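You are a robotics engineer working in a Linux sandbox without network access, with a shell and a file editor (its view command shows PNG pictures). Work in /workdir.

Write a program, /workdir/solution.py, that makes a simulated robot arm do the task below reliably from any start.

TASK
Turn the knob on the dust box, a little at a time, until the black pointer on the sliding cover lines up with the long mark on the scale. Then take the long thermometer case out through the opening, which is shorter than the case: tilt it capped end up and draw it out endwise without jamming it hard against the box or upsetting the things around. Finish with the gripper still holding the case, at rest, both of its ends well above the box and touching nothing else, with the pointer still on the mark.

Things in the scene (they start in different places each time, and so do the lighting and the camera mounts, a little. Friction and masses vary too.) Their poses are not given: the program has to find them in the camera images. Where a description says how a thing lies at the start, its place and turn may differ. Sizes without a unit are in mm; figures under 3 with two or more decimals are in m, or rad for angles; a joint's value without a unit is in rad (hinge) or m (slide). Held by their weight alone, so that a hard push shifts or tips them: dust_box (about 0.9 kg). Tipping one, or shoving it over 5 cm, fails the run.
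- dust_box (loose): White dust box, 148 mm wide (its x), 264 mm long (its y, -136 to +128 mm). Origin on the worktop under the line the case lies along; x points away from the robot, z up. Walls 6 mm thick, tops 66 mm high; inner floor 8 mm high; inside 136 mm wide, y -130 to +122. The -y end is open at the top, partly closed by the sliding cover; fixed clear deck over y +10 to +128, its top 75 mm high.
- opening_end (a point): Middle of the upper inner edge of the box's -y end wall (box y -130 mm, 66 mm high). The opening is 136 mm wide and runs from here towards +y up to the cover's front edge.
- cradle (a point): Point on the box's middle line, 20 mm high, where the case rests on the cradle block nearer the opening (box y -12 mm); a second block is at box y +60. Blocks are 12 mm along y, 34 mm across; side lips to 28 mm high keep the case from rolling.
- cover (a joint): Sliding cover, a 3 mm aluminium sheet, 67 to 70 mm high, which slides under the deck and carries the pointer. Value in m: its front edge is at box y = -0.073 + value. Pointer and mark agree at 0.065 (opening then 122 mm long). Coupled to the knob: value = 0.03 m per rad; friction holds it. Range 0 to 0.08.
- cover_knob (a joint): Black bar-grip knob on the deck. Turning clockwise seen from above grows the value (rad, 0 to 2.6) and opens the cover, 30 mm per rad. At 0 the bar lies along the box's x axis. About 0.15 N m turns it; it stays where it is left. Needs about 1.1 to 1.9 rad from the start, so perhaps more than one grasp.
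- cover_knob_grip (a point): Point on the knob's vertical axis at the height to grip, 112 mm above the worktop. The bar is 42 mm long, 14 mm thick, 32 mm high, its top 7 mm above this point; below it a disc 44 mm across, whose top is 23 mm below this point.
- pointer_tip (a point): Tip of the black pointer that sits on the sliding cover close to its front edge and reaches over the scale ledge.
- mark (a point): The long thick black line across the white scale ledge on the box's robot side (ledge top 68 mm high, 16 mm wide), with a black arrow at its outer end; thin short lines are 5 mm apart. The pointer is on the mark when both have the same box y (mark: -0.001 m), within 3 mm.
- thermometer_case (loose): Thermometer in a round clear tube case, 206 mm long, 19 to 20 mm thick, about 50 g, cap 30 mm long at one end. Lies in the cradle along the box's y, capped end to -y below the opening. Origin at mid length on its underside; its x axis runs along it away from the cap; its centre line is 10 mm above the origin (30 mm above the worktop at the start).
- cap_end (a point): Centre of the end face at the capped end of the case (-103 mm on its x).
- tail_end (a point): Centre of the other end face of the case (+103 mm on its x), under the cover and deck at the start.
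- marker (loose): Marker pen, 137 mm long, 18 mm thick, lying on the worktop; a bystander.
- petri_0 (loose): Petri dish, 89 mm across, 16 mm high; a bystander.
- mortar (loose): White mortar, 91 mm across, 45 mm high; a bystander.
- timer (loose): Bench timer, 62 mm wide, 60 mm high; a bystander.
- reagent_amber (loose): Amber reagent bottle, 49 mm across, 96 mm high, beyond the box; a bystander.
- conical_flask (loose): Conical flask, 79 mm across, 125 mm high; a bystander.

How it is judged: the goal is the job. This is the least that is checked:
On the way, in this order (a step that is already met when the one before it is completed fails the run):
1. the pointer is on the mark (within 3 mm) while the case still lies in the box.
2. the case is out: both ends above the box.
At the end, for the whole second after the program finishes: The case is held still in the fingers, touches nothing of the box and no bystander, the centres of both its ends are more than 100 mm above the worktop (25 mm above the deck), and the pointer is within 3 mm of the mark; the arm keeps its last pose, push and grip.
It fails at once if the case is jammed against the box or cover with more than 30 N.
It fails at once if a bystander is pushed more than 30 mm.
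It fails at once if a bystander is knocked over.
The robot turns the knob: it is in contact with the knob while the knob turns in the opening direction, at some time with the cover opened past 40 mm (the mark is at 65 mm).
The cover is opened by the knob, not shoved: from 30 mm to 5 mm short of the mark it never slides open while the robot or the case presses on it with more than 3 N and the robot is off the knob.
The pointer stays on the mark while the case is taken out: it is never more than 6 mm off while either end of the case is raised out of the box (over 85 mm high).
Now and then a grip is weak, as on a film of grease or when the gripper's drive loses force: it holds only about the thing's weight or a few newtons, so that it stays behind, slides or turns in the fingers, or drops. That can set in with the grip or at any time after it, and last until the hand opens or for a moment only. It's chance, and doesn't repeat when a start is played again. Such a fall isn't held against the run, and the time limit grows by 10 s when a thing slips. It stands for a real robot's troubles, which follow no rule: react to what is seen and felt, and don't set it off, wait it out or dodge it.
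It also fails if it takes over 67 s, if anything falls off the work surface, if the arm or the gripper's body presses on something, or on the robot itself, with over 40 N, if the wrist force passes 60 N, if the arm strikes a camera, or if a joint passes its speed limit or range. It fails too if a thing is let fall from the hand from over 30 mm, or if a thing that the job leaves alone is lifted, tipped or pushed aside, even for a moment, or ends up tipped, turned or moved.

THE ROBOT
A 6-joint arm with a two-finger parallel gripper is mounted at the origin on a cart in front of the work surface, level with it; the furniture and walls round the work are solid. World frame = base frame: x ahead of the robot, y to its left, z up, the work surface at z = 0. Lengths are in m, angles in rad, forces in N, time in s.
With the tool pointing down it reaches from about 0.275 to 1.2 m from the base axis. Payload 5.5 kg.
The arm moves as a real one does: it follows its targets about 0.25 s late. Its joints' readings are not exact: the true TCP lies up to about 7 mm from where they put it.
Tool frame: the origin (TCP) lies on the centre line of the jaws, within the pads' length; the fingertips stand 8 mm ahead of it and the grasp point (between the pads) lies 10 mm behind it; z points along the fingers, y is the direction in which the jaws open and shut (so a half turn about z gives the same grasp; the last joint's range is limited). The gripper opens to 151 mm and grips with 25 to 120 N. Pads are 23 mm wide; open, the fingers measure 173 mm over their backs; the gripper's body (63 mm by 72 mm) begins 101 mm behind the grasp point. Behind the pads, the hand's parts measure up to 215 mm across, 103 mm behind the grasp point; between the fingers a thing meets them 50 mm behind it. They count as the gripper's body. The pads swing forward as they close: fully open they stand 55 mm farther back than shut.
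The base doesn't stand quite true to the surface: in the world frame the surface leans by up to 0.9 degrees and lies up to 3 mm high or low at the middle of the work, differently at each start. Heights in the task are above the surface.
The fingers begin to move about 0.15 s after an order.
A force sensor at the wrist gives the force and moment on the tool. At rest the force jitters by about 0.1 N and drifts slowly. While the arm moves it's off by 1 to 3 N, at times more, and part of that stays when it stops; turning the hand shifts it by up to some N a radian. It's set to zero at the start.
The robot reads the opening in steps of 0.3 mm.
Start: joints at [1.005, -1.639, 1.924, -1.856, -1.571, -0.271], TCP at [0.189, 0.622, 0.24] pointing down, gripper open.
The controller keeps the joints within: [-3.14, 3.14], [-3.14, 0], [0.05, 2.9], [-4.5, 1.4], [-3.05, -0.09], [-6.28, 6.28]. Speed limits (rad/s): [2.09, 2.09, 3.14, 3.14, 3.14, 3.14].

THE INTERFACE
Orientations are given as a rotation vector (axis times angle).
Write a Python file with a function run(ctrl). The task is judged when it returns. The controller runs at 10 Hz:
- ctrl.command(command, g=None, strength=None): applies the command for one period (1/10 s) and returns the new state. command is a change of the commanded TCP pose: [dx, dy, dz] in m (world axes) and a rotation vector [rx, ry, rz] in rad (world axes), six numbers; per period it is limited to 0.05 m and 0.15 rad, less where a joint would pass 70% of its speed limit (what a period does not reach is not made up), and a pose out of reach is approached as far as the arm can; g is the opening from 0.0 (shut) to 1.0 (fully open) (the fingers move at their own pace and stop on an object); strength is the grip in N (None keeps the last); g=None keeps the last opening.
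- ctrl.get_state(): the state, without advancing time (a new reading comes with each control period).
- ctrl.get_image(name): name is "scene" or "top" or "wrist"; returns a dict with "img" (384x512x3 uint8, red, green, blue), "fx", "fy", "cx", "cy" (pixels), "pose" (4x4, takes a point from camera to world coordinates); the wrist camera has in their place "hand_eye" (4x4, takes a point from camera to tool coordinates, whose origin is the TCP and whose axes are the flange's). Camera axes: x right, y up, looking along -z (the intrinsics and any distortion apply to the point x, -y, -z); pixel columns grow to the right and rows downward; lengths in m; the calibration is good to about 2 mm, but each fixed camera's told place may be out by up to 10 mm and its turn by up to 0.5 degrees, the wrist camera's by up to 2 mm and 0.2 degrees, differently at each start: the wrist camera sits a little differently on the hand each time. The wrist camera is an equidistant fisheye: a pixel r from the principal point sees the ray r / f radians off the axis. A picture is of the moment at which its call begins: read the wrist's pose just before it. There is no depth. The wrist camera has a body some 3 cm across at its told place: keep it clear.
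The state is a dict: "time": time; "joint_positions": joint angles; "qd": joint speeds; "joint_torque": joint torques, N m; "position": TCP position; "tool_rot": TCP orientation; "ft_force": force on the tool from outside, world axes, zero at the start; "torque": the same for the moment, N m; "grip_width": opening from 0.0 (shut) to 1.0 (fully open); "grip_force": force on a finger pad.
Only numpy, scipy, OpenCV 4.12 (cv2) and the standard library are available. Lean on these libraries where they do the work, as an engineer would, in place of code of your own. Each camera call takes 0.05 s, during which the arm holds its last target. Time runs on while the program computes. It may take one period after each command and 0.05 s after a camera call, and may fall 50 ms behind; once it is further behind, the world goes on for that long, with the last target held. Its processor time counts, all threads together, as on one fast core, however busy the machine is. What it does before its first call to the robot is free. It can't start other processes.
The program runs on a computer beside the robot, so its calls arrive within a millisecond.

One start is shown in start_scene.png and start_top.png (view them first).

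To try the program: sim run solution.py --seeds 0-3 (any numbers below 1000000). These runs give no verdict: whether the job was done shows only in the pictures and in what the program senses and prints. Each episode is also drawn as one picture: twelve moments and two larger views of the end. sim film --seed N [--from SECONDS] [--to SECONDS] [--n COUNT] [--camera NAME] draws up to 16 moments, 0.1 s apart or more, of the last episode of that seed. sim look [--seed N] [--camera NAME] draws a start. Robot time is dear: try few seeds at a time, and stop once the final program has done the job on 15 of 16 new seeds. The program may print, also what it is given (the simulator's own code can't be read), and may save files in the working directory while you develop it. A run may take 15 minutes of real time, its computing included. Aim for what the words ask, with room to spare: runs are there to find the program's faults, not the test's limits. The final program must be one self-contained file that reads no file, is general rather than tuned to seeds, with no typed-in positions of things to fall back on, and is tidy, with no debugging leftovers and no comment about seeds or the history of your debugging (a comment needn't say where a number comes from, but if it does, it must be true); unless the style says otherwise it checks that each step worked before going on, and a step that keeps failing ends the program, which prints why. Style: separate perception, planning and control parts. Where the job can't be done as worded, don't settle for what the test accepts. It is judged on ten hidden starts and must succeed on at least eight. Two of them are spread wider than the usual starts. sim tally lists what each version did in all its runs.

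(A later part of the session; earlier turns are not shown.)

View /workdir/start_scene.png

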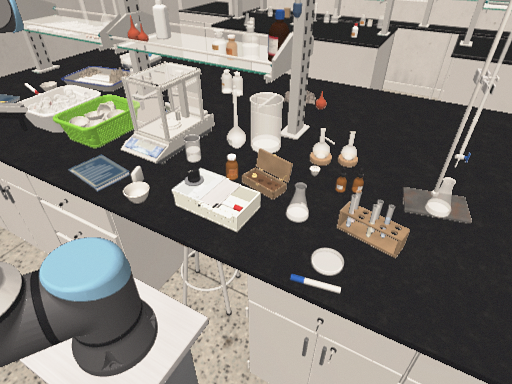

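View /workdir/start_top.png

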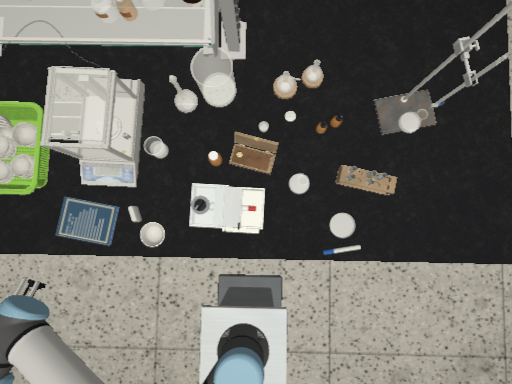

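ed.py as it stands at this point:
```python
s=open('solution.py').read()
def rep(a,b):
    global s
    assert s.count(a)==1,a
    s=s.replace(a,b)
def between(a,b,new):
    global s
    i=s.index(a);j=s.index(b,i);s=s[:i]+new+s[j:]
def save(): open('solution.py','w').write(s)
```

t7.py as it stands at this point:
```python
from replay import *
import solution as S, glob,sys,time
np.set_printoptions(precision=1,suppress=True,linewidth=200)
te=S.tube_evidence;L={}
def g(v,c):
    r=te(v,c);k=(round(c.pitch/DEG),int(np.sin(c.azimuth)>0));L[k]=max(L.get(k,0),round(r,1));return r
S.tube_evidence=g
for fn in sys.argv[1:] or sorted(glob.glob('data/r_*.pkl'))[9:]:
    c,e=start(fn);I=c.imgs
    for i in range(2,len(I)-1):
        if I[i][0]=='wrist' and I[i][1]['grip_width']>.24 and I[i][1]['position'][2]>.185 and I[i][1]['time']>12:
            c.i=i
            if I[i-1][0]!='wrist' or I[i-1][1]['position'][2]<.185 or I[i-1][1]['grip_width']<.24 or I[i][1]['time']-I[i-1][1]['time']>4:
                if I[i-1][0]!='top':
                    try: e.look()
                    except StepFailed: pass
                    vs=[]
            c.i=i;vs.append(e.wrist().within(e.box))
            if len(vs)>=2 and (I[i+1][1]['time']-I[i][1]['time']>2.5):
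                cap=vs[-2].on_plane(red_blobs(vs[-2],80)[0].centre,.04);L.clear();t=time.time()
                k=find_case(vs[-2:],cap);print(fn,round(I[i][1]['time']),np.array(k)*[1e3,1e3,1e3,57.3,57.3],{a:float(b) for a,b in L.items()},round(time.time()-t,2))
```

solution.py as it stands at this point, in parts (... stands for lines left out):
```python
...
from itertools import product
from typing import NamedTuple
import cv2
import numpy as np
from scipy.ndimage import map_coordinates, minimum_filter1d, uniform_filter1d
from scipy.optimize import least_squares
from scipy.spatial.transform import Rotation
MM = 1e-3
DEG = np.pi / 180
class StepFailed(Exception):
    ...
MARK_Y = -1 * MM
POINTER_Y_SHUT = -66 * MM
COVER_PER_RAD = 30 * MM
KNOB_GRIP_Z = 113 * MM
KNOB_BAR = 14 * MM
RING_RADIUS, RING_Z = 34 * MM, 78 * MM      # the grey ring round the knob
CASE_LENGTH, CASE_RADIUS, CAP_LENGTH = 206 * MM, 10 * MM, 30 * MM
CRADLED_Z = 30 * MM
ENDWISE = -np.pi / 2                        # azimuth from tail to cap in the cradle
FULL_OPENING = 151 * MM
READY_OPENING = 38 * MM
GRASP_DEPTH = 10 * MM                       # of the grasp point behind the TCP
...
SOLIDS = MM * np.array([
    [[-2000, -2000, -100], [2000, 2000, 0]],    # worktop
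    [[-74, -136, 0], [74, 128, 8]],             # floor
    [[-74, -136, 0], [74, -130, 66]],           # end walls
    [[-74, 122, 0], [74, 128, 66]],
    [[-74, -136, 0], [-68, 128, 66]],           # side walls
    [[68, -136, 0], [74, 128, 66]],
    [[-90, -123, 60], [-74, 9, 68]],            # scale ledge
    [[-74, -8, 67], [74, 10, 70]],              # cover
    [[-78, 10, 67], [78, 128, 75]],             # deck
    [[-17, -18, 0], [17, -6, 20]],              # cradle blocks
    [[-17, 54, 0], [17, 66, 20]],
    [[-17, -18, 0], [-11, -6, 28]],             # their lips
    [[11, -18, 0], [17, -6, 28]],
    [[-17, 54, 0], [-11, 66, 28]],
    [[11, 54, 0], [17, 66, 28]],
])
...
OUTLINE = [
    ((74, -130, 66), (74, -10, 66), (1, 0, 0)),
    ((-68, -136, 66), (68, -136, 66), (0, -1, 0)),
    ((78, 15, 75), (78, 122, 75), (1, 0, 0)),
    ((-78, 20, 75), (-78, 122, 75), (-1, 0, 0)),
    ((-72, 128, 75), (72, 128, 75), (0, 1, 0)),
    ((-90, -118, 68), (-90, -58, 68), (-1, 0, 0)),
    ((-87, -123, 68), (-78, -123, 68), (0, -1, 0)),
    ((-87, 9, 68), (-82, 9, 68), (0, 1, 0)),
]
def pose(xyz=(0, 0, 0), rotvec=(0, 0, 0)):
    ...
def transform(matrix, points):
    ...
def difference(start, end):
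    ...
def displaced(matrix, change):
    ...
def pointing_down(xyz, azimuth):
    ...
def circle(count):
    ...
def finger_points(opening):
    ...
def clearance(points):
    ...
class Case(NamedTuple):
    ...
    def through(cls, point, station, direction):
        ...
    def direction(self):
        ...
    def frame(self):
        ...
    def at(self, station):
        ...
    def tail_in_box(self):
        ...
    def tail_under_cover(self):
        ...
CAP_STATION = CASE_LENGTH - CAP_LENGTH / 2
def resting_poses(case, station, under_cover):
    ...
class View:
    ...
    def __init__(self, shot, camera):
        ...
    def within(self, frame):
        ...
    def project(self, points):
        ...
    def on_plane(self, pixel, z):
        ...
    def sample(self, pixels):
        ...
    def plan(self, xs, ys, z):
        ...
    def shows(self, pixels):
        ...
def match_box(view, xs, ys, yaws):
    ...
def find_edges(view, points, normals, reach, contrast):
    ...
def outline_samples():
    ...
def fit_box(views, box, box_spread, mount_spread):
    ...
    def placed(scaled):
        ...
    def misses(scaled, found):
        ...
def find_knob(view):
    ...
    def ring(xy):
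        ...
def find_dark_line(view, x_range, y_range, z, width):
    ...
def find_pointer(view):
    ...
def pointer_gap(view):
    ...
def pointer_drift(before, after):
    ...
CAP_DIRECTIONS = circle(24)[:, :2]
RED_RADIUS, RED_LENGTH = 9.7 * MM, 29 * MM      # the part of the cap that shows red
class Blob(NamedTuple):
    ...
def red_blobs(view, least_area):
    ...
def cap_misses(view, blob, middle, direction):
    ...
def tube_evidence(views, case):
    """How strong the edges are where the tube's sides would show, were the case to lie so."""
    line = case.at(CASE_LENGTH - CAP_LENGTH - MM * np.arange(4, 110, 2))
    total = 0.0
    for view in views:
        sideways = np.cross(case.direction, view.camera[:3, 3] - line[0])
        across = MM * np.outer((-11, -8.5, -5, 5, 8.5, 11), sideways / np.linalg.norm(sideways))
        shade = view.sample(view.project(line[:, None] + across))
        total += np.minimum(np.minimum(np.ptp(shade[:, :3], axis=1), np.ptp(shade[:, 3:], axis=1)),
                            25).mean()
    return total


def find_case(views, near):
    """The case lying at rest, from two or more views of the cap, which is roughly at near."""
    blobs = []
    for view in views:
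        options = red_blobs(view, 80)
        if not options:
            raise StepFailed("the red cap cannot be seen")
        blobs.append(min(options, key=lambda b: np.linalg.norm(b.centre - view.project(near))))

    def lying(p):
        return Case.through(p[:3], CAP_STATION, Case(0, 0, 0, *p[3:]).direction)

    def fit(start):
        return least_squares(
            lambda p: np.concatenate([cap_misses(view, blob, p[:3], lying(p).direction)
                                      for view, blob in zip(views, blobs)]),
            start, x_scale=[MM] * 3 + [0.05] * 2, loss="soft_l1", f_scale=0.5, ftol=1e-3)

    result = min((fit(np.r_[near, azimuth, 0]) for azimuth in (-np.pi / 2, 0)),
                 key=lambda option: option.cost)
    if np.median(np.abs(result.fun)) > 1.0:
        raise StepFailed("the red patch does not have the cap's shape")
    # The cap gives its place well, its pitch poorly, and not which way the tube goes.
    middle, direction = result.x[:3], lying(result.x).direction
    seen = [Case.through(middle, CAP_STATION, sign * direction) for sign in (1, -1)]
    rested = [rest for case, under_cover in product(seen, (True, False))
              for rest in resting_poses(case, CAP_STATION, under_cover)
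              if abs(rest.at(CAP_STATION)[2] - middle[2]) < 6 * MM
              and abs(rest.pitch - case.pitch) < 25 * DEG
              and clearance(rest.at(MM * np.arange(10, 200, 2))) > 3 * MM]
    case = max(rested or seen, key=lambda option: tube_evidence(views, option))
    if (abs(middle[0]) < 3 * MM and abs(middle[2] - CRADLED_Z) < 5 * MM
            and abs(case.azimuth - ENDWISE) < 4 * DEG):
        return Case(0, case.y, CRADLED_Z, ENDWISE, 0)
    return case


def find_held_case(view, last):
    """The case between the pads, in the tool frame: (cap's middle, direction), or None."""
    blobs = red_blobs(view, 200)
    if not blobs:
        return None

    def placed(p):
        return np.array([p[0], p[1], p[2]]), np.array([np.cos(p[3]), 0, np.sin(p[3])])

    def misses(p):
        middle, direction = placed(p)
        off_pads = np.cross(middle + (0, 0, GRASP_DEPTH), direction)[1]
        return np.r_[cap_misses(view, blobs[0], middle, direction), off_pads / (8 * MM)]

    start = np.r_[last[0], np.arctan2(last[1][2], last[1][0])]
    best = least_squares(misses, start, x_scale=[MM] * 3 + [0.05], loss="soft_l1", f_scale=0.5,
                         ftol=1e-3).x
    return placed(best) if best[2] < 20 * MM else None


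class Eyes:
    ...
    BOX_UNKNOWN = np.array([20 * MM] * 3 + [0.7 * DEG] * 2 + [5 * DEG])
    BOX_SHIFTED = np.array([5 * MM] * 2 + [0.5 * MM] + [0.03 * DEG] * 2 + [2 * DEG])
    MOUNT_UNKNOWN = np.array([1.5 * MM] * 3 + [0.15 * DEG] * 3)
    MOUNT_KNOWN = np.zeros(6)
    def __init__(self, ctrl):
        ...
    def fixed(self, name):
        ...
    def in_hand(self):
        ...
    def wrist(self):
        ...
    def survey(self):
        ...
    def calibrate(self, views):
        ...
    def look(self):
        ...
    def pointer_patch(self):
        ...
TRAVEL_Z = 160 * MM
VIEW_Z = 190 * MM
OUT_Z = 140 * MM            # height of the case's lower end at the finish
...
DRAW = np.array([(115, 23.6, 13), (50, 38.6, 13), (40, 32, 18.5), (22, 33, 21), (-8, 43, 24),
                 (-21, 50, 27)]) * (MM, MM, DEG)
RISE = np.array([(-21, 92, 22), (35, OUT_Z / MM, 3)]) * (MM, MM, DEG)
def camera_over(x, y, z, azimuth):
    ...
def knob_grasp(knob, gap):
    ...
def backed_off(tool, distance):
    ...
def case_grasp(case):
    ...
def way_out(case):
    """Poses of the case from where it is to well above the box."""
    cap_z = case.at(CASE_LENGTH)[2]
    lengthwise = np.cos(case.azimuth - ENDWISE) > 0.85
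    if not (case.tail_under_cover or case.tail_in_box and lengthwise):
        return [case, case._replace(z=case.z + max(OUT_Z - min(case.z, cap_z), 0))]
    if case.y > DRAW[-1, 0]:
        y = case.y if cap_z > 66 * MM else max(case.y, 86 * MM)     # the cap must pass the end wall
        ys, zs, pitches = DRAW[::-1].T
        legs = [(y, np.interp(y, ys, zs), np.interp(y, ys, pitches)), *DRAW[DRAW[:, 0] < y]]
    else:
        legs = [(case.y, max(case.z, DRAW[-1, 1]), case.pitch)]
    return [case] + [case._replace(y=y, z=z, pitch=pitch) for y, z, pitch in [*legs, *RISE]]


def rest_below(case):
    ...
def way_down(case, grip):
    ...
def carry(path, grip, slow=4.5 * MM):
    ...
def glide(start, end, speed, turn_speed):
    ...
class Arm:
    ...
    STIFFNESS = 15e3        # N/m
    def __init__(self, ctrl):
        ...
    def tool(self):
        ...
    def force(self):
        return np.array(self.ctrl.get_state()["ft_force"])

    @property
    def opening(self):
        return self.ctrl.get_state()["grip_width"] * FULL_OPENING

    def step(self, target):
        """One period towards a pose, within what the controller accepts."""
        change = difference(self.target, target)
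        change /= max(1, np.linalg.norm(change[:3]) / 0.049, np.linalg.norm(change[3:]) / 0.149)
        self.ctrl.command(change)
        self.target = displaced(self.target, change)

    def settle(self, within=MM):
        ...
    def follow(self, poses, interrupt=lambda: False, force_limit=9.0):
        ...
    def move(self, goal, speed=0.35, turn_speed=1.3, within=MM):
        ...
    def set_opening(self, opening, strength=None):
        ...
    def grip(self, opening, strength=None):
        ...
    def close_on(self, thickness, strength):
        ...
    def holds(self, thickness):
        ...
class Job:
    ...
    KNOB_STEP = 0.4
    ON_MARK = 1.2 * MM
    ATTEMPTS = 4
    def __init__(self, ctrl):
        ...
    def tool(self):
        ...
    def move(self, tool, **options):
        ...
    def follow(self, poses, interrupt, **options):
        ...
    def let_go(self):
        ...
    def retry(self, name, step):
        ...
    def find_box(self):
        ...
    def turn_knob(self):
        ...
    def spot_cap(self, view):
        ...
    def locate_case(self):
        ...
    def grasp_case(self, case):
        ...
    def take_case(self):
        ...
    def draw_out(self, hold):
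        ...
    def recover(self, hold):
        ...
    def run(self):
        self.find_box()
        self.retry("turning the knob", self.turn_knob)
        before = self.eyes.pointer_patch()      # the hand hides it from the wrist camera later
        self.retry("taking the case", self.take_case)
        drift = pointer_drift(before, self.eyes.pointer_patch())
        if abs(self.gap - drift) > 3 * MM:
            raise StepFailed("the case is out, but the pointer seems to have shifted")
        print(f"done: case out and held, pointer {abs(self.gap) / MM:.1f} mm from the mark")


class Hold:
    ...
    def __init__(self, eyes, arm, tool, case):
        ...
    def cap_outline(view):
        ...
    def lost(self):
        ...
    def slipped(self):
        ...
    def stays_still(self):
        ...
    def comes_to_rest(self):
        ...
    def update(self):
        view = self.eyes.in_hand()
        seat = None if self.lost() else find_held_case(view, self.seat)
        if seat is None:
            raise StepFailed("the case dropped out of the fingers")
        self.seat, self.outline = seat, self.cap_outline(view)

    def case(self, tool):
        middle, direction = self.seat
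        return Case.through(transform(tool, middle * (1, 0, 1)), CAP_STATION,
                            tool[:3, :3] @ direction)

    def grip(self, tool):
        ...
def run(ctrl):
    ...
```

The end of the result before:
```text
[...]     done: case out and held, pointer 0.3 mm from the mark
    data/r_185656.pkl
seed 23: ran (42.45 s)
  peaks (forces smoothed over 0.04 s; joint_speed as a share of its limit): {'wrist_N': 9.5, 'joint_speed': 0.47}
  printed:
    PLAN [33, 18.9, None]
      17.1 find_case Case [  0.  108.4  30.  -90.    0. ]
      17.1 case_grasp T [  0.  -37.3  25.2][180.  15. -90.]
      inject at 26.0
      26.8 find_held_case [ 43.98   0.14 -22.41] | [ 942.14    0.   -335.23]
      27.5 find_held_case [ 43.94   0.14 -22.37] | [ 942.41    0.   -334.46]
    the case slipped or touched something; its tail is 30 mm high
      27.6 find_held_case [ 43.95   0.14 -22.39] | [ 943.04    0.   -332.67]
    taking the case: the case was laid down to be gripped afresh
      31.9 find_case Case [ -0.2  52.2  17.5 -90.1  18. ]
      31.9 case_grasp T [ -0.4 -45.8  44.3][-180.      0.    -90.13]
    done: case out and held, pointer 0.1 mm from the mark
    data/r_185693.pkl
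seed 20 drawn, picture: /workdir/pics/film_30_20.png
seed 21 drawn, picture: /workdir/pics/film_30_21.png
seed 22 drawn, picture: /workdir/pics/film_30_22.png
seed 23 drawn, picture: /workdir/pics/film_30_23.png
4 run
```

```bash
cd /workdir; python3 - <<'E'
from ed import *
rep('''    line = case.at(CASE_LENGTH - CAP_LENGTH - MM * np.arange(4, 110, 2))
''','''    line = case.at(CASE_LENGTH - CAP_LENGTH - MM * np.arange(4, 110, 2))
    if case.tail_under_cover:
        line = line[:max((line[:, 1] < -20 * MM).sum(), 5)]
''')
between("    # The cap gives its place well","    rested = [",'''    middle, direction = result.x[:3], lying(result.x).direction
    if (abs(middle[0]) < 3 * MM and abs(middle[2] - CRADLED_Z) < 5 * MM
            and abs(direction[0]) < 4 * DEG):
        return Case(0, middle[1] + CAP_STATION, CRADLED_Z, ENDWISE, 0)
    # The cap gives its place well, its pitch poorly, and not which way the tube goes.
    seen = [Case.through(middle, CAP_STATION, sign * direction) for sign in (1, -1)]
''')
between("    case = max(rested or seen","def find_held_case",'''    return max(rested or seen, key=lambda option: tube_evidence(views, option))


''')
rep('''    best = least_squares(misses, start, x_scale=[MM] * 3 + [0.05], loss="soft_l1", f_scale=0.5,
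                         ftol=1e-3).x
    return placed(best) if best[2] < 20 * MM else None
''','''    return placed(least_squares(misses, start, x_scale=[MM] * 3 + [0.05], loss="soft_l1",
                                f_scale=0.5, ftol=1e-3).x)
''')
between('''        view = self.eyes.in_hand()
        seat = None if''','''    def case(self, tool)''','''        """Measure the seat afresh."""
        view = self.eyes.in_hand()
        seat = find_held_case(view, self.seat)
        on_pads = seat is not None and abs(off_pads(*seat)) < 15 * MM
        if self.lost() or not (on_pads or self.arm.squeezing):
            raise StepFailed("the case dropped out of the fingers")
        self.seat, self.outline = seat or self.seat, self.cap_outline(view)

''')
rep('''        off_pads = np.cross(middle + (0, 0, GRASP_DEPTH), direction)[1]
        return np.r_[cap_misses(view, blobs[0], middle, direction), off_pads / (8 * MM)]
''','''        return np.r_[cap_misses(view, blobs[0], middle, direction),
                     off_pads(middle, direction) / (8 * MM)]
''')
rep('''def find_held_case''','''def off_pads(point, direction):
    """How far a line in the tool frame passes from the grasp point, in the pads' plane."""
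    return np.cross(point + (0, 0, GRASP_DEPTH), direction)[1]


def find_held_case''')
rep('''    def step(self, target):''','''    @property
    def squeezing(self):
        return self.ctrl.get_state()["grip_force"] > 0.05

    def step(self, target):''')
rep('''        y = case.y if cap_z > 66 * MM else max(case.y, 86 * MM)     # the cap must pass the end wall
''','''        # A case that lies wholly inside is tilted with both its ends clear of the end walls.
        y = case.y if cap_z > 66 * MM else np.clip(case.y, 86 * MM, 112 * MM)
''')
rep("        self.find_box()\n",'        self.retry("finding the box", self.find_box)\n')
save()
E
python3 t7.py | cut -c1-150 | tail -22; cat solution.py
```

View /workdir/pics/film_30_20.png

```text
data/r_178561.pkl 18 [  0.  104.2  30.  -90.    0. ] {} 0.08
data/r_178575.pkl 18 [  0.  102.4  30.  -90.    0. ] {} 0.06
data/r_178721.pkl 16 [  0. 109.  30. -90.   0.] {} 0.09
data/r_178952.pkl 17 [  0.  105.4  30.  -90.    0. ] {} 0.09
data/r_178952.pkl 33 [  1.6 -18.   20.5 -90.5  26.5] {(26, 0): 50.0} 0.39
data/r_179938.pkl 18 [  0.   98.4  30.  -90.    0. ] {} 0.07
data/r_179938.pkl 35 [  4.2  32.   86.3 -91.7  -3.5] {(-4, 0): 47.099998474121094} 0.23
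data/r_181994.pkl 19 [  0.   96.6  30.  -90.    0. ] {} 0.09
data/r_181994.pkl 35 [  0.4 -18.1  20.5 -90.2  26.5] {(26, 0): 49.900001525878906} 0.22
data/r_182089.pkl 18 [  0.  106.3  30.  -90.    0. ] {} 0.07
data/r_182089.pkl 28 [  0.  106.1  30.  -90.    0. ] {} 0.08
data/r_182094.pkl 18 [  0. 102.  30. -90.   0.] {} 0.09
data/r_182094.pkl 31 [ -0.4  41.4  17.5 -90.   19. ] {(19, 0): 49.900001525878906} 0.21
data/r_182094.pkl 39 [ -0.5  41.2  17.5 -90.   19. ] {(19, 0): 49.79999923706055, (-4, 0): 35.29999923706055} 0.22
data/r_182094.pkl 46 [ -0.8  41.2  17.5 -89.9  19. ] {(19, 0): 49.79999923706055, (-4, 0): 35.0} 0.24
data/r_185383.pkl 18 [  0.   97.6  30.  -90.    0. ] {} 0.06
data/r_185556.pkl 17 [  0.  110.1  30.  -90.    0. ] {} 0.09
data/r_185556.pkl 33 [  5.    6.2  80.9 -91.2  -2. ] {(-2, 0): 41.29999923706055} 0.18
data/r_185656.pkl 19 [  0. 110.  30. -90.   0.] {} 0.08
data/r_185656.pkl 32 [ -2.1  46.6  17.5 -89.4  18.5] {(18, 0): 49.29999923706055} 0.2
data/r_185693.pkl 17 [  0.  108.4  30.  -90.    0. ] {} 0.11
data/r_185693.pkl 32 [ -0.2  52.2  17.5 -90.1  18. ] {(18, 0): 50.0} 0.24
"""Open the dust box to the mark with its knob, then draw the thermometer case out endwise.

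Parts: geometry (shapes of box, case and hand), perception, planning, control, task.
Lengths are in m and angles in rad. Poses are 4x4 matrices; unless a name says otherwise
they are in the box's frame, whose place in the world is measured with the cameras.
"""
from itertools import product
from typing import NamedTuple

import cv2
import numpy as np
from scipy.ndimage import map_coordinates, minimum_filter1d, uniform_filter1d
from scipy.optimize import least_squares
from scipy.spatial.transform import Rotation

MM = 1e-3
DEG = np.pi / 180


class StepFailed(Exception):
    """A step of the job did not work; the message says why."""


# ---------------------------------------------------------------- geometry

MARK_Y = -1 * MM
POINTER_Y_SHUT = -66 * MM
COVER_PER_RAD = 30 * MM
KNOB_GRIP_Z = 113 * MM
KNOB_BAR = 14 * MM
RING_RADIUS, RING_Z = 34 * MM, 78 * MM      # the grey ring round the knob
CASE_LENGTH, CASE_RADIUS, CAP_LENGTH = 206 * MM, 10 * MM, 30 * MM
CRADLED_Z = 30 * MM
ENDWISE = -np.pi / 2                        # azimuth from tail to cap in the cradle
FULL_OPENING = 151 * MM
READY_OPENING = 38 * MM
GRASP_DEPTH = 10 * MM                       # of the grasp point behind the TCP

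# The worktop and the box, cover at the mark: lower and upper corners of each block.
SOLIDS = MM * np.array([
    [[-2000, -2000, -100], [2000, 2000, 0]],    # worktop
    [[-74, -136, 0], [74, 128, 8]],             # floor
    [[-74, -136, 0], [74, -130, 66]],           # end walls
    [[-74, 122, 0], [74, 128, 66]],
    [[-74, -136, 0], [-68, 128, 66]],           # side walls
    [[68, -136, 0], [74, 128, 66]],
    [[-90, -123, 60], [-74, 9, 68]],            # scale ledge
    [[-74, -8, 67], [74, 10, 70]],              # cover
    [[-78, 10, 67], [78, 128, 75]],             # deck
    [[-17, -18, 0], [17, -6, 20]],              # cradle blocks
    [[-17, 54, 0], [17, 66, 20]],
    [[-17, -18, 0], [-11, -6, 28]],             # their lips
    [[11, -18, 0], [17, -6, 28]],
    [[-17, 54, 0], [-11, 66, 28]],
    [[11, 54, 0], [17, 66, 28]],
])

# Upper outer edges of the box: the two ends of each, and its outward normal.
OUTLINE = [
    ((74, -130, 66), (74, -10, 66), (1, 0, 0)),
    ((-68, -136, 66), (68, -136, 66), (0, -1, 0)),
    ((78, 15, 75), (78, 122, 75), (1, 0, 0)),
    ((-78, 20, 75), (-78, 122, 75), (-1, 0, 0)),
    ((-72, 128, 75), (72, 128, 75), (0, 1, 0)),
    ((-90, -118, 68), (-90, -58, 68), (-1, 0, 0)),
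    ((-87, -123, 68), (-78, -123, 68), (0, -1, 0)),
    ((-87, 9, 68), (-82, 9, 68), (0, 1, 0)),
]


def pose(xyz=(0, 0, 0), rotvec=(0, 0, 0)):
    matrix = np.eye(4)
    matrix[:3, :3] = Rotation.from_rotvec(np.array(rotvec, float)).as_matrix()
    matrix[:3, 3] = xyz
    return matrix


def transform(matrix, points):
    return np.asarray(points) @ matrix[:3, :3].T + matrix[:3, 3]


def difference(start, end):
    """Shift and rotation vector that take one pose to another."""
    turn = Rotation.from_matrix(end[:3, :3] @ start[:3, :3].T).as_rotvec()
    return np.r_[end[:3, 3] - start[:3, 3], turn]


def displaced(matrix, change):
    result = pose(rotvec=change[3:6]) @ matrix
    result[:3, 3] = matrix[:3, 3] + change[:3]
    return result


def pointing_down(xyz, azimuth):
    """Tool pose with the fingers down and the camera's side of the hand towards azimuth."""
    return pose(xyz, (0, 0, azimuth)) @ pose(rotvec=(np.pi, 0, 0))


def circle(count):
    angle = np.linspace(0, 2 * np.pi, count, endpoint=False)
    return np.c_[np.cos(angle), np.sin(angle), np.zeros(count)]


def finger_points(opening):
    """Points on the pads and on the links behind them, in the tool frame."""
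    half = opening / 2 / MM
    pads = product((-12, 0, 12), (half, half + 11), np.arange(8, -40, -4))
    links = product((-20, 0, 20), (half + 5, half + 21, half + 38), np.arange(-40, -110, -5))
    side = MM * np.array([*pads, *links])
    return np.vstack([side, side * (1, -1, 1)])


def clearance(points):
    """Least distance from the points to the box and the worktop; negative inside."""
    beyond = np.maximum(SOLIDS[:, 0] - points[:, None], points[:, None] - SOLIDS[:, 1])
    outside = np.linalg.norm(np.maximum(beyond, 0), axis=2)
    return (outside + np.minimum(beyond.max(axis=2), 0)).min()


class Case(NamedTuple):
    """How the case lies: the centre of its tail end and the direction from there to the cap."""
    x: float
    y: float
    z: float
    azimuth: float
    pitch: float

    @classmethod
    def through(cls, point, station, direction):
        """The case whose centre line is at point, station from its tail."""
        return cls(*(point - station * direction), np.arctan2(direction[1], direction[0]),
                   np.arcsin(direction[2]))

    @property
    def direction(self):
        level = np.cos(self.pitch)
        return np.array([level * np.cos(self.azimuth), level * np.sin(self.azimuth),
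                         np.sin(self.pitch)])

    @property
    def frame(self):
        return pose(self[:3], (0, 0, self.azimuth)) @ pose(rotvec=(0, -self.pitch, 0))

    def at(self, station):
        return np.array(self[:3]) + np.multiply.outer(station, self.direction)

    @property
    def tail_in_box(self):
        return abs(self.x) < 68 * MM and -130 * MM < self.y < 122 * MM and self.z < 68 * MM

    @property
    def tail_under_cover(self):
        return self.tail_in_box and self.y > -15 * MM


CAP_STATION = CASE_LENGTH - CAP_LENGTH / 2


def resting_poses(case, station, under_cover):
    """The ways the case can rest with its azimuth and the plan position of one station kept."""
    stations = np.linspace(0, CASE_LENGTH, 104)
    solids = SOLIDS[SOLIDS[:, 0, 2] < 66 * MM] if under_cover else SOLIDS
    pitches = DEG * np.arange(-35, 50, 0.5)
    level, rise = np.cos(pitches)[:, None], np.sin(pitches)[:, None]
    along = (stations - station) * level + CASE_RADIUS * rise       # the underside, per pitch
    height = (stations - station) * rise - CASE_RADIUS * level
    anchor = case.at(station)[:2]
    plan = anchor + along[..., None, None] * (np.cos(case.azimuth), np.sin(case.azimuth))
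    over = ((plan > solids[:, 0, :2]) & (plan < solids[:, 1, :2])).all(axis=-1)
    z = (np.where(over, solids[:, 1, 2], 0).max(axis=-1) - height).max(axis=1)
    middle_z = z + (CASE_LENGTH / 2 - station) * rise[:, 0]
    return [Case.through(np.r_[anchor, z[i]], station, case._replace(pitch=pitches[i]).direction)
            for i in np.flatnonzero(middle_z == minimum_filter1d(middle_z, 17))]


# -------------------------------------------------------------- perception

class View:
    """A picture and the pose of its camera, in whatever frame its points are given."""

    def __init__(self, shot, camera):
        self.shot, self.camera = shot, camera
        self.image = shot["img"]
        self.fisheye = "hand_eye" in shot
        self.focal = np.array([shot["fx"], shot["fy"]])
        self.centre = np.array([shot["cx"], shot["cy"]])

    def within(self, frame):
        """The same view, for points given in the frame with this pose."""
        return View(self.shot, np.linalg.inv(frame) @ self.camera)

    def project(self, points):
        local = (points - self.camera[:3, 3]) @ self.camera[:3, :3] * (1, -1, -1)
        side, depth = local[..., :2], local[..., 2:]
        if self.fisheye:
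            radius = np.linalg.norm(side, axis=-1, keepdims=True) + 1e-12
            return self.centre + self.focal * side * np.arctan2(radius, depth) / radius
        return self.centre + self.focal * side / depth

    def on_plane(self, pixel, z):
        """Where the ray of a pixel meets the level z."""
        side = (np.asarray(pixel) - self.centre) / self.focal
        if self.fisheye:
            angle = np.linalg.norm(side) + 1e-12
            side = side * np.tan(angle) / angle
        ray = self.camera[:3, :3] @ (side[0], -side[1], -1)
        return self.camera[:3, 3] + ray * (z - self.camera[2, 3]) / ray[2]

    def sample(self, pixels):
        """Whiteness (the weakest colour channel) at the pixels; 0 outside the picture."""
        return map_coordinates(self.image.min(axis=2).astype(np.float32),
                               [pixels[..., 1], pixels[..., 0]], order=1)

    def plan(self, xs, ys, z):
        """Whiteness on a level grid, indexed [x, y]."""
        grid = np.stack(np.meshgrid(xs, ys, [z], indexing="ij"), axis=-1)[:, :, 0]
        return self.sample(self.project(grid))

    def shows(self, pixels):
        """Which pixels are in the picture and not covered by the hand."""
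        inside = ((pixels > 4) & (pixels < np.array(self.image.shape[1::-1]) - 5)).all(axis=-1)
        if not self.fisheye:
            return inside
        column, row = np.moveaxis(pixels - self.centre, -1, 0)
        return inside & ~((row > -8) & (np.abs(column) < 100 + 0.25 * row))


def match_box(view, xs, ys, yaws):
    """Rough box pose, by matching its white plan shape over the given places and turns."""
    step = xs[1] - xs[0]
    reach = int(165 * MM / step)
    offsets = step * np.arange(-reach, reach + 1)
    plan = view.plan(xs[0] + step * np.arange(-reach, len(xs) + reach),
                     ys[0] + step * np.arange(-reach, len(ys) + reach), 70 * MM)
    u, v = np.meshgrid(offsets / MM, offsets / MM, indexing="ij")
    best = (-1.0, None)
    for yaw in yaws:
        x, y = u * np.cos(yaw) + v * np.sin(yaw), v * np.cos(yaw) - u * np.sin(yaw)
        shape = (np.abs(x) < np.where(y > 0, 78, 74)) & (y > -136) & (y < 128)
        shape |= (x > -90) & (x < 0) & (y > -123) & (y < 9)
        shape &= np.hypot(x, y - 92) > 25
        scores = cv2.matchTemplate(plan, shape.astype(np.float32), cv2.TM_CCOEFF_NORMED)
        _, score, _, (j, i) = cv2.minMaxLoc(scores)
        if score > best[0]:
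            best = (score, pose((xs[i], ys[j], 0), (0, 0, yaw)))
    if best[0] < 0.6:
        raise StepFailed(f"the box was not found (best match {best[0]:.2f})")
    return best[1]


def find_edges(view, points, normals, reach, contrast):
    """Bright-to-dark steps along the normals: pixels, image normals and which were found."""
    pixels = view.project(points)
    across = view.project(points + MM * normals) - pixels
    across /= np.linalg.norm(across, axis=1, keepdims=True)
    steps = np.arange(-reach - 1, reach + 1.01, 0.25)
    profile = view.sample(pixels[:, None] + across[:, None] * steps[:, None])
    drop, steps = profile[:, :-8] - profile[:, 8:], steps[4:-4]
    peak = drop.max(axis=1, keepdims=True)
    near = np.abs(steps - steps[drop.argmax(axis=1), None]) < 2
    weight = near * np.maximum(drop - 0.3 * peak, 0) + 1e-9
    edges = pixels + across * (weight @ steps / weight.sum(axis=1))[:, None]
    return edges, across, (peak[:, 0] > contrast) & view.shows(pixels)


def outline_samples():
    points, normals = [], []
    for start, end, normal in OUTLINE:
        count = int(np.linalg.norm(np.subtract(end, start)) / 5) + 2
        points.append(MM * np.linspace(start, end, count))
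        normals.append(np.tile(normal, (count, 1)))
    return np.vstack(points), np.vstack(normals)


def fit_box(views, box, box_spread, mount_spread):
    """Refine the box's world pose, and the camera's seat on the hand, on the box's outline.

    The spreads say how far each may be out (shift and turn). Returns the pose and the
    correction to the camera pose.
    """
    points, normals = outline_samples()
    spread = np.r_[box_spread, mount_spread, 0.3]   # the last: how far white bleeds, in pixels

    def placed(scaled):
        change = scaled * spread
        frame, mount = displaced(box, change[:6]), pose(change[6:9], change[9:12])
        return frame, mount, [View(v.shot, v.camera @ mount).within(frame) for v in views]

    def misses(scaled, found):
        return np.concatenate([
            ((edges - view.project(points)) * across).sum(axis=1)[ok] - scaled[12] * spread[12]
            for view, (edges, across, ok) in zip(placed(scaled)[2], found)])

    scaled = np.zeros(13)
    for reach in (7, 3):
        found = []
        for view in placed(scaled)[2]:
            edges, across, ok = find_edges(view, points, normals, reach, 70)
            on_silhouette = ((view.camera[:3, 3] - points) * normals).sum(axis=1) < 0
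            found.append((edges, across, ok & on_silhouette))
        scaled = least_squares(lambda s: np.r_[misses(s, found), 0.3 * s], scaled,
                               loss="soft_l1", f_scale=0.3, ftol=1e-4).x
    if (np.abs(misses(scaled, found)) < 0.7).sum() < 35 * len(views):
        raise StepFailed("the box's outline does not fit the wrist picture")
    return placed(scaled)[:2]


def find_knob(view):
    """The knob's axis (x, y): the dark patch on the deck, refined on the ring round it."""
    xs, ys = MM * np.arange(-60, 61), MM * np.arange(20, 121)
    plan = view.plan(xs, ys, 89 * MM)
    i, j = np.unravel_index(cv2.blur(plan, (35, 35)).argmin(), plan.shape)
    centre, rays = np.array([xs[i], ys[j]]), circle(60)

    def ring(xy):
        return np.r_[xy, RING_Z] + RING_RADIUS * rays

    for reach in (6, 2):
        edges, across, ok = find_edges(view, ring(centre), -rays, reach, 15)
        ok &= view.sample(edges + 2 * across) > 0.55 * np.median(plan)
        if ok.sum() < 20:
            raise StepFailed("the knob was not found on the deck")
< truncated lines 345-616 >
..._cover or case.tail_in_box and lengthwise):
        return [case, case._replace(z=case.z + max(OUT_Z - min(case.z, cap_z), 0))]
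    if case.y > DRAW[-1, 0]:
        # A case that lies wholly inside is tilted with both its ends clear of the end walls.
        y = case.y if cap_z > 66 * MM else np.clip(case.y, 86 * MM, 112 * MM)
        ys, zs, pitches = DRAW[::-1].T
        legs = [(y, np.interp(y, ys, zs), np.interp(y, ys, pitches)), *DRAW[DRAW[:, 0] < y]]
    else:
        legs = [(case.y, max(case.z, DRAW[-1, 1]), case.pitch)]
    return [case] + [case._replace(y=y, z=z, pitch=pitch) for y, z, pitch in [*legs, *RISE]]


def rest_below(case):
    """How the case would rest if lowered with its tail going straight down."""
    rests = resting_poses(case, 0, case.tail_in_box)
    return min(rests, key=lambda rest: (rest.z > case.z + 15 * MM, abs(rest.pitch - case.pitch)))


def way_down(case, grip):
    """Poses that bring a slipping case to just above a resting place below it."""
    placed = case
    if case.tail_in_box:                        # any further out it would tip over the end wall
        placed = case._replace(y=max(case.y, -27 * MM))
    rest = rest_below(placed)
    fingers = transform(grip, finger_points(READY_OPENING))
    z = min(case.z, rest.z + 7 * MM)
    for spare in MM * np.arange(12, 36, 3):
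        cap_z = min(case.at(CASE_LENGTH)[2], rest.at(CASE_LENGTH)[2] + spare)
        lowered = placed._replace(z=z, pitch=np.arcsin((cap_z - z) / CASE_LENGTH))
        if clearance(transform(lowered.frame, fingers)) > 4 * MM:
            break
    return [case, lowered]


def carry(path, grip, slow=4.5 * MM):
    """Tool poses, one per period, that take the held case along a path; slow near the box."""
    poses = []
    for start, end in zip(path, path[1:]):
        change = difference(start.frame @ grip, end.frame @ grip)
        stride = 10 * MM if end.z >= start.z and (start.y < 45 * MM or start.z > 68 * MM) else slow
        length = max(np.linalg.norm(change[:3]), 0.2 * np.linalg.norm(change[3:]))
        shares = np.linspace(start, end, int(length / stride) + 2)[1:]
        poses += [Case(*between).frame @ grip for between in shares]
    return poses


def glide(start, end, speed, turn_speed):
    """Tool poses, one per period, on a straight line with a soft start and stop."""
    change = difference(start, end)
    seconds = 1.5 * max(np.linalg.norm(change[:3]) / speed, np.linalg.norm(change[3:]) / turn_speed)
    share = np.linspace(0, 1, int(10 * seconds) + 3)[1:]
    return [displaced(start, change * s * s * (3 - 2 * s)) for s in share]


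# ----------------------------------------------------------------- control

class Arm:
    """Moves the tool through poses in the world frame and works the gripper."""

    STIFFNESS = 15e3        # N/m

    def __init__(self, ctrl):
        self.ctrl = ctrl
        self.target = self.tool

    @property
    def tool(self):
        state = self.ctrl.get_state()
        return pose(state["position"], state["tool_rot"])

    @property
    def force(self):
        return np.array(self.ctrl.get_state()["ft_force"])

    @property
    def opening(self):
        return self.ctrl.get_state()["grip_width"] * FULL_OPENING

    @property
    def squeezing(self):
        return self.ctrl.get_state()["grip_force"] > 0.05

    def step(self, target):
        """One period towards a pose, within what the controller accepts."""
        change = difference(self.target, target)
        change /= max(1, np.linalg.norm(change[:3]) / 0.049, np.linalg.norm(change[3:]) / 0.149)
        self.ctrl.command(change)
        self.target = displaced(self.target, change)

    def settle(self, within=MM):
        """Wait until the arm has caught up with its target."""
        for _ in range(10):
            lag = difference(self.tool, self.target)
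            if np.linalg.norm(lag[:3]) + 0.15 * np.linalg.norm(lag[3:]) < within:
                return
            self.step(self.target)
        self.target = self.tool

    def follow(self, poses, interrupt=lambda: False, force_limit=9.0):
        """Go through the poses. Halts on an interrupt, backs off from a touch; False if so."""
        unloaded = self.force
        for target in poses:
            self.step(target)
            push = self.force - unloaded
            touched = np.linalg.norm(push) > force_limit
            if touched or interrupt():
                retreat = pose(3 * MM * push / np.linalg.norm(push) if touched else (0, 0, 0))
                halt = retreat @ self.tool
                for _ in range(3):
                    self.step(halt)
                return False
        return True

    def move(self, goal, speed=0.35, turn_speed=1.3, within=MM):
        if not self.follow(glide(self.target, goal, speed, turn_speed)):
            raise StepFailed("the hand ran into something")
        self.settle(within)

    def set_opening(self, opening, strength=None):
        self.ctrl.command(np.zeros(6), opening / FULL_OPENING, strength)

    def grip(self, opening, strength=None):
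        """Open or close the fingers and wait until they stop."""
        self.set_opening(opening, strength)
        readings = [self.opening]
        while len(readings) < 5 or (np.ptp(readings[-3:]) > 0.4 * MM and len(readings) < 25):
            self.step(self.target)
            readings.append(self.opening)

    def close_on(self, thickness, strength):
        """Close the fingers, ease off the push this gives, and tell whether they hold the thing."""
        unloaded = self.force
        self.grip(0, strength)
        give = np.clip((self.force - unloaded) / self.STIFFNESS, -MM, MM)
        for _ in range(2):
            self.step(pose(give / 2) @ self.target)
        self.step(self.target)
        return self.holds(thickness)

    def holds(self, thickness):
        """Whether the opening suits a thing this thick, which sinks a little into the pads."""
        return thickness - 9 * MM < self.opening < thickness + 4 * MM


# -------------------------------------------------------------------- task

class Job:
    """The steps of the job, each checked before the next."""

    KNOB_STEP = 0.4
    ON_MARK = 1.2 * MM
    ATTEMPTS = 4

    def __init__(self, ctrl):
        self.arm = Arm(ctrl)
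        self.eyes = Eyes(ctrl)
        self.knob = self.gap = None

    @property
    def tool(self):
        return np.linalg.inv(self.eyes.box) @ self.arm.tool

    def move(self, tool, **options):
        self.arm.move(self.eyes.box @ tool, **options)

    def follow(self, poses, interrupt, **options):
        return self.arm.follow([self.eyes.box @ tool for tool in poses], interrupt, **options)

    def let_go(self):
        """Open the fingers and rise clear of the box."""
        self.arm.grip(READY_OPENING)
        tool = self.tool
        if tool[2, 3] < TRAVEL_Z:
            self.move(backed_off(tool, (TRAVEL_Z - tool[2, 3]) / -tool[2, 2]), speed=0.25,
                      within=10 * MM)

    def retry(self, name, step):
        for _ in range(self.ATTEMPTS):
            try:
                return step()
            except StepFailed as failure:
                reason = failure
                print(f"{name}: {reason}")
        raise StepFailed(f"{name} keeps failing: {reason}")

    def find_box(self):
        self.arm.set_opening(READY_OPENING)
        self.move(camera_over(0, -8 * MM, 290 * MM, np.pi / 2), speed=0.5)
        first = self.eyes.survey()
        self.knob = find_knob(first.within(self.eyes.box))
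        self.gap = pointer_gap(first.within(self.eyes.box))
        self.move(backed_off(knob_grasp(self.knob, self.gap), 50 * MM))
        first, second = self.eyes.calibrate([first, self.eyes.wrist()])
        self.knob, self.gap = find_knob(first), pointer_gap(second)

    def turn_knob(self):
        """Grip the knob and turn it in small steps, reading the pointer after each."""
        grasp = knob_grasp(self.knob, self.gap)
        self.move(backed_off(grasp, 50 * MM), within=3 * MM)
        self.move(grasp, speed=0.12)
        try:
            if not self.arm.close_on(KNOB_BAR, 40):
                raise StepFailed("the fingers did not close on the knob's bar")
            for _ in range(10):
                if abs(self.gap) < 0.7 * MM:
                    break
                turn = np.clip(self.gap / COVER_PER_RAD, -self.KNOB_STEP, self.KNOB_STEP)
                expected = self.gap - turn * COVER_PER_RAD
                self.arm.move(self.arm.target @ pose(rotvec=(0, 0, turn)), turn_speed=1.0)
                self.gap = pointer_gap(self.eyes.look())
                if abs(self.gap - expected) > 5 * MM:
                    raise StepFailed("the knob slipped in the fingers")
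        finally:
            self.let_go()
            self.gap = pointer_gap(self.eyes.look())
        if abs(self.gap) > self.ON_MARK:
            raise StepFailed(f"the pointer is {self.gap / MM:.1f} mm short of the mark")

    def spot_cap(self, view):
        """Roughly where the cap is: in this wrist view, or else in the top camera's."""
        for least_area in (80, 12):
            source = view if least_area > 12 else self.eyes.fixed("top").within(self.eyes.box)
            places = [source.on_plane(blob.centre, 40 * MM) for blob in red_blobs(source, least_area)]
            places = [place for place in places if np.linalg.norm(place[:2]) < 0.45]
            if places:
                return min(places, key=np.linalg.norm)
        raise StepFailed("the red cap cannot be seen")

    def locate_case(self):
        """Check the pointer, and find the case from two places side by side."""
        self.move(camera_over(-35 * MM, -70 * MM, VIEW_Z, ENDWISE), within=2 * MM)
        first = self.eyes.look()
        self.gap = pointer_gap(first)
        if abs(self.gap) > 2 * MM:
            self.retry("turning the knob", self.turn_knob)
            raise StepFailed("the pointer had to be put back on the mark")
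        cap = self.spot_cap(first)
        if first.shows(first.project(cap + 35 * MM * circle(8))).all() and abs(cap[0]) < 70 * MM:
            self.move(camera_over(45 * MM, -70 * MM, VIEW_Z, ENDWISE), within=2 * MM)
        else:
            self.move(camera_over(cap[0] - 40 * MM, cap[1] + 20 * MM, VIEW_Z, ENDWISE))
            first = self.eyes.wrist().within(self.eyes.box)
            self.move(camera_over(cap[0] + 40 * MM, cap[1] + 20 * MM, VIEW_Z, ENDWISE))
        return find_case([first, self.eyes.wrist().within(self.eyes.box)], cap)

    def grasp_case(self, case):
        grasp = case_grasp(case)
        self.move(backed_off(grasp, (110 * MM - min(grasp[2, 3], 70 * MM))), within=5 * MM)
        self.move(backed_off(grasp, 12 * MM), speed=0.15, within=5 * MM)
        self.move(grasp, speed=0.04, within=0.5 * MM)
        if not self.arm.close_on(2 * CASE_RADIUS, 50):
            raise StepFailed("the fingers did not close on the case")

    def take_case(self):
        """One try at finding, gripping and drawing out the case; the hand is free if it fails."""
        case = self.locate_case()
        try:
            self.grasp_case(case)
            hold = Hold(self.eyes, self.arm, self.tool, case)
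            if not (self.draw_out(hold) and hold.stays_still()):
                self.recover(hold)
        except StepFailed:
            self.let_go()
            raise

    def draw_out(self, hold):
        tool = self.tool
        return self.follow(carry(way_out(hold.case(tool)), hold.grip(tool)), hold.slipped)

    def recover(self, hold):
        """After a slip or a touch: go on if the fingers still carry the case clear of the box,
        else lay it down."""
        for _ in range(3):
            still = hold.comes_to_rest()
            hold.update()
            case = hold.case(self.tool)
            print(f"the case slipped or touched something; its tail is {case.z / MM:.0f} mm high")
            if not still or case.tail_under_cover or case.z - rest_below(case).z < 15 * MM:
                break
            if self.draw_out(hold) and hold.stays_still():
                return
        hold.update()
        tool = self.tool
        grip = hold.grip(tool)
        self.follow(carry(way_down(hold.case(tool), grip), grip, slow=3 * MM), hold.lost,
                    force_limit=4.0)
        self.arm.settle()
        raise StepFailed("the case was laid down to be gripped afresh")

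    def run(self):
        self.retry("finding the box", self.find_box)
        self.retry("turning the knob", self.turn_knob)
        before = self.eyes.pointer_patch()      # the hand hides it from the wrist camera later
        self.retry("taking the case", self.take_case)
        drift = pointer_drift(before, self.eyes.pointer_patch())
        if abs(self.gap - drift) > 3 * MM:
            raise StepFailed("the case is out, but the pointer seems to have shifted")
        print(f"done: case out and held, pointer {abs(self.gap) / MM:.1f} mm from the mark")


class Hold:
    """Keeps track of how the case sits in the fingers."""

    def __init__(self, eyes, arm, tool, case):
        self.eyes, self.arm = eyes, arm
        to_tool = np.linalg.inv(tool)
        direction = to_tool[:3, :3] @ case.direction * (1, 0, 1)    # the pads have squared it
        self.seat = (transform(to_tool, case.at(CAP_STATION)) * (1, 0, 1),
                     direction / np.linalg.norm(direction))
        self.outline = self.cap_outline(eyes.in_hand())

    @staticmethod
    def cap_outline(view):
        blobs = red_blobs(view, 200)
        return blobs[0].extent if blobs else np.full(len(CAP_DIRECTIONS), np.nan)

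    def lost(self):
        return not self.arm.holds(2 * CASE_RADIUS)

    def slipped(self):
        change = np.abs(self.cap_outline(self.eyes.in_hand()) - self.outline).max()
        return self.lost() or not change < 3.0

    def stays_still(self):
        self.arm.settle()
        return self.arm.follow([self.arm.target] * 3, self.slipped)

    def comes_to_rest(self):
        for _ in range(4):
            self.update()
            if self.stays_still():
                return True
        return False

    def update(self):
        """Measure the seat afresh."""
        view = self.eyes.in_hand()
        seat = find_held_case(view, self.seat)
        on_pads = seat is not None and abs(off_pads(*seat)) < 15 * MM
        if self.lost() or not (on_pads or self.arm.squeezing):
            raise StepFailed("the case dropped out of the fingers")
        self.seat, self.outline = seat or self.seat, self.cap_outline(view)

    def case(self, tool):
        middle, direction = self.seat
        return Case.through(transform(tool, middle * (1, 0, 1)), CAP_STATION,
                            tool[:3, :3] @ direction)

    def grip(self, tool):
        """The tool's pose in the case's frame."""
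        return np.linalg.inv(self.case(tool).frame) @ tool


def run(ctrl):
    try:
        Job(ctrl).run()
    except StepFailed as failure:
        print(f"stopped: {failure}")
```

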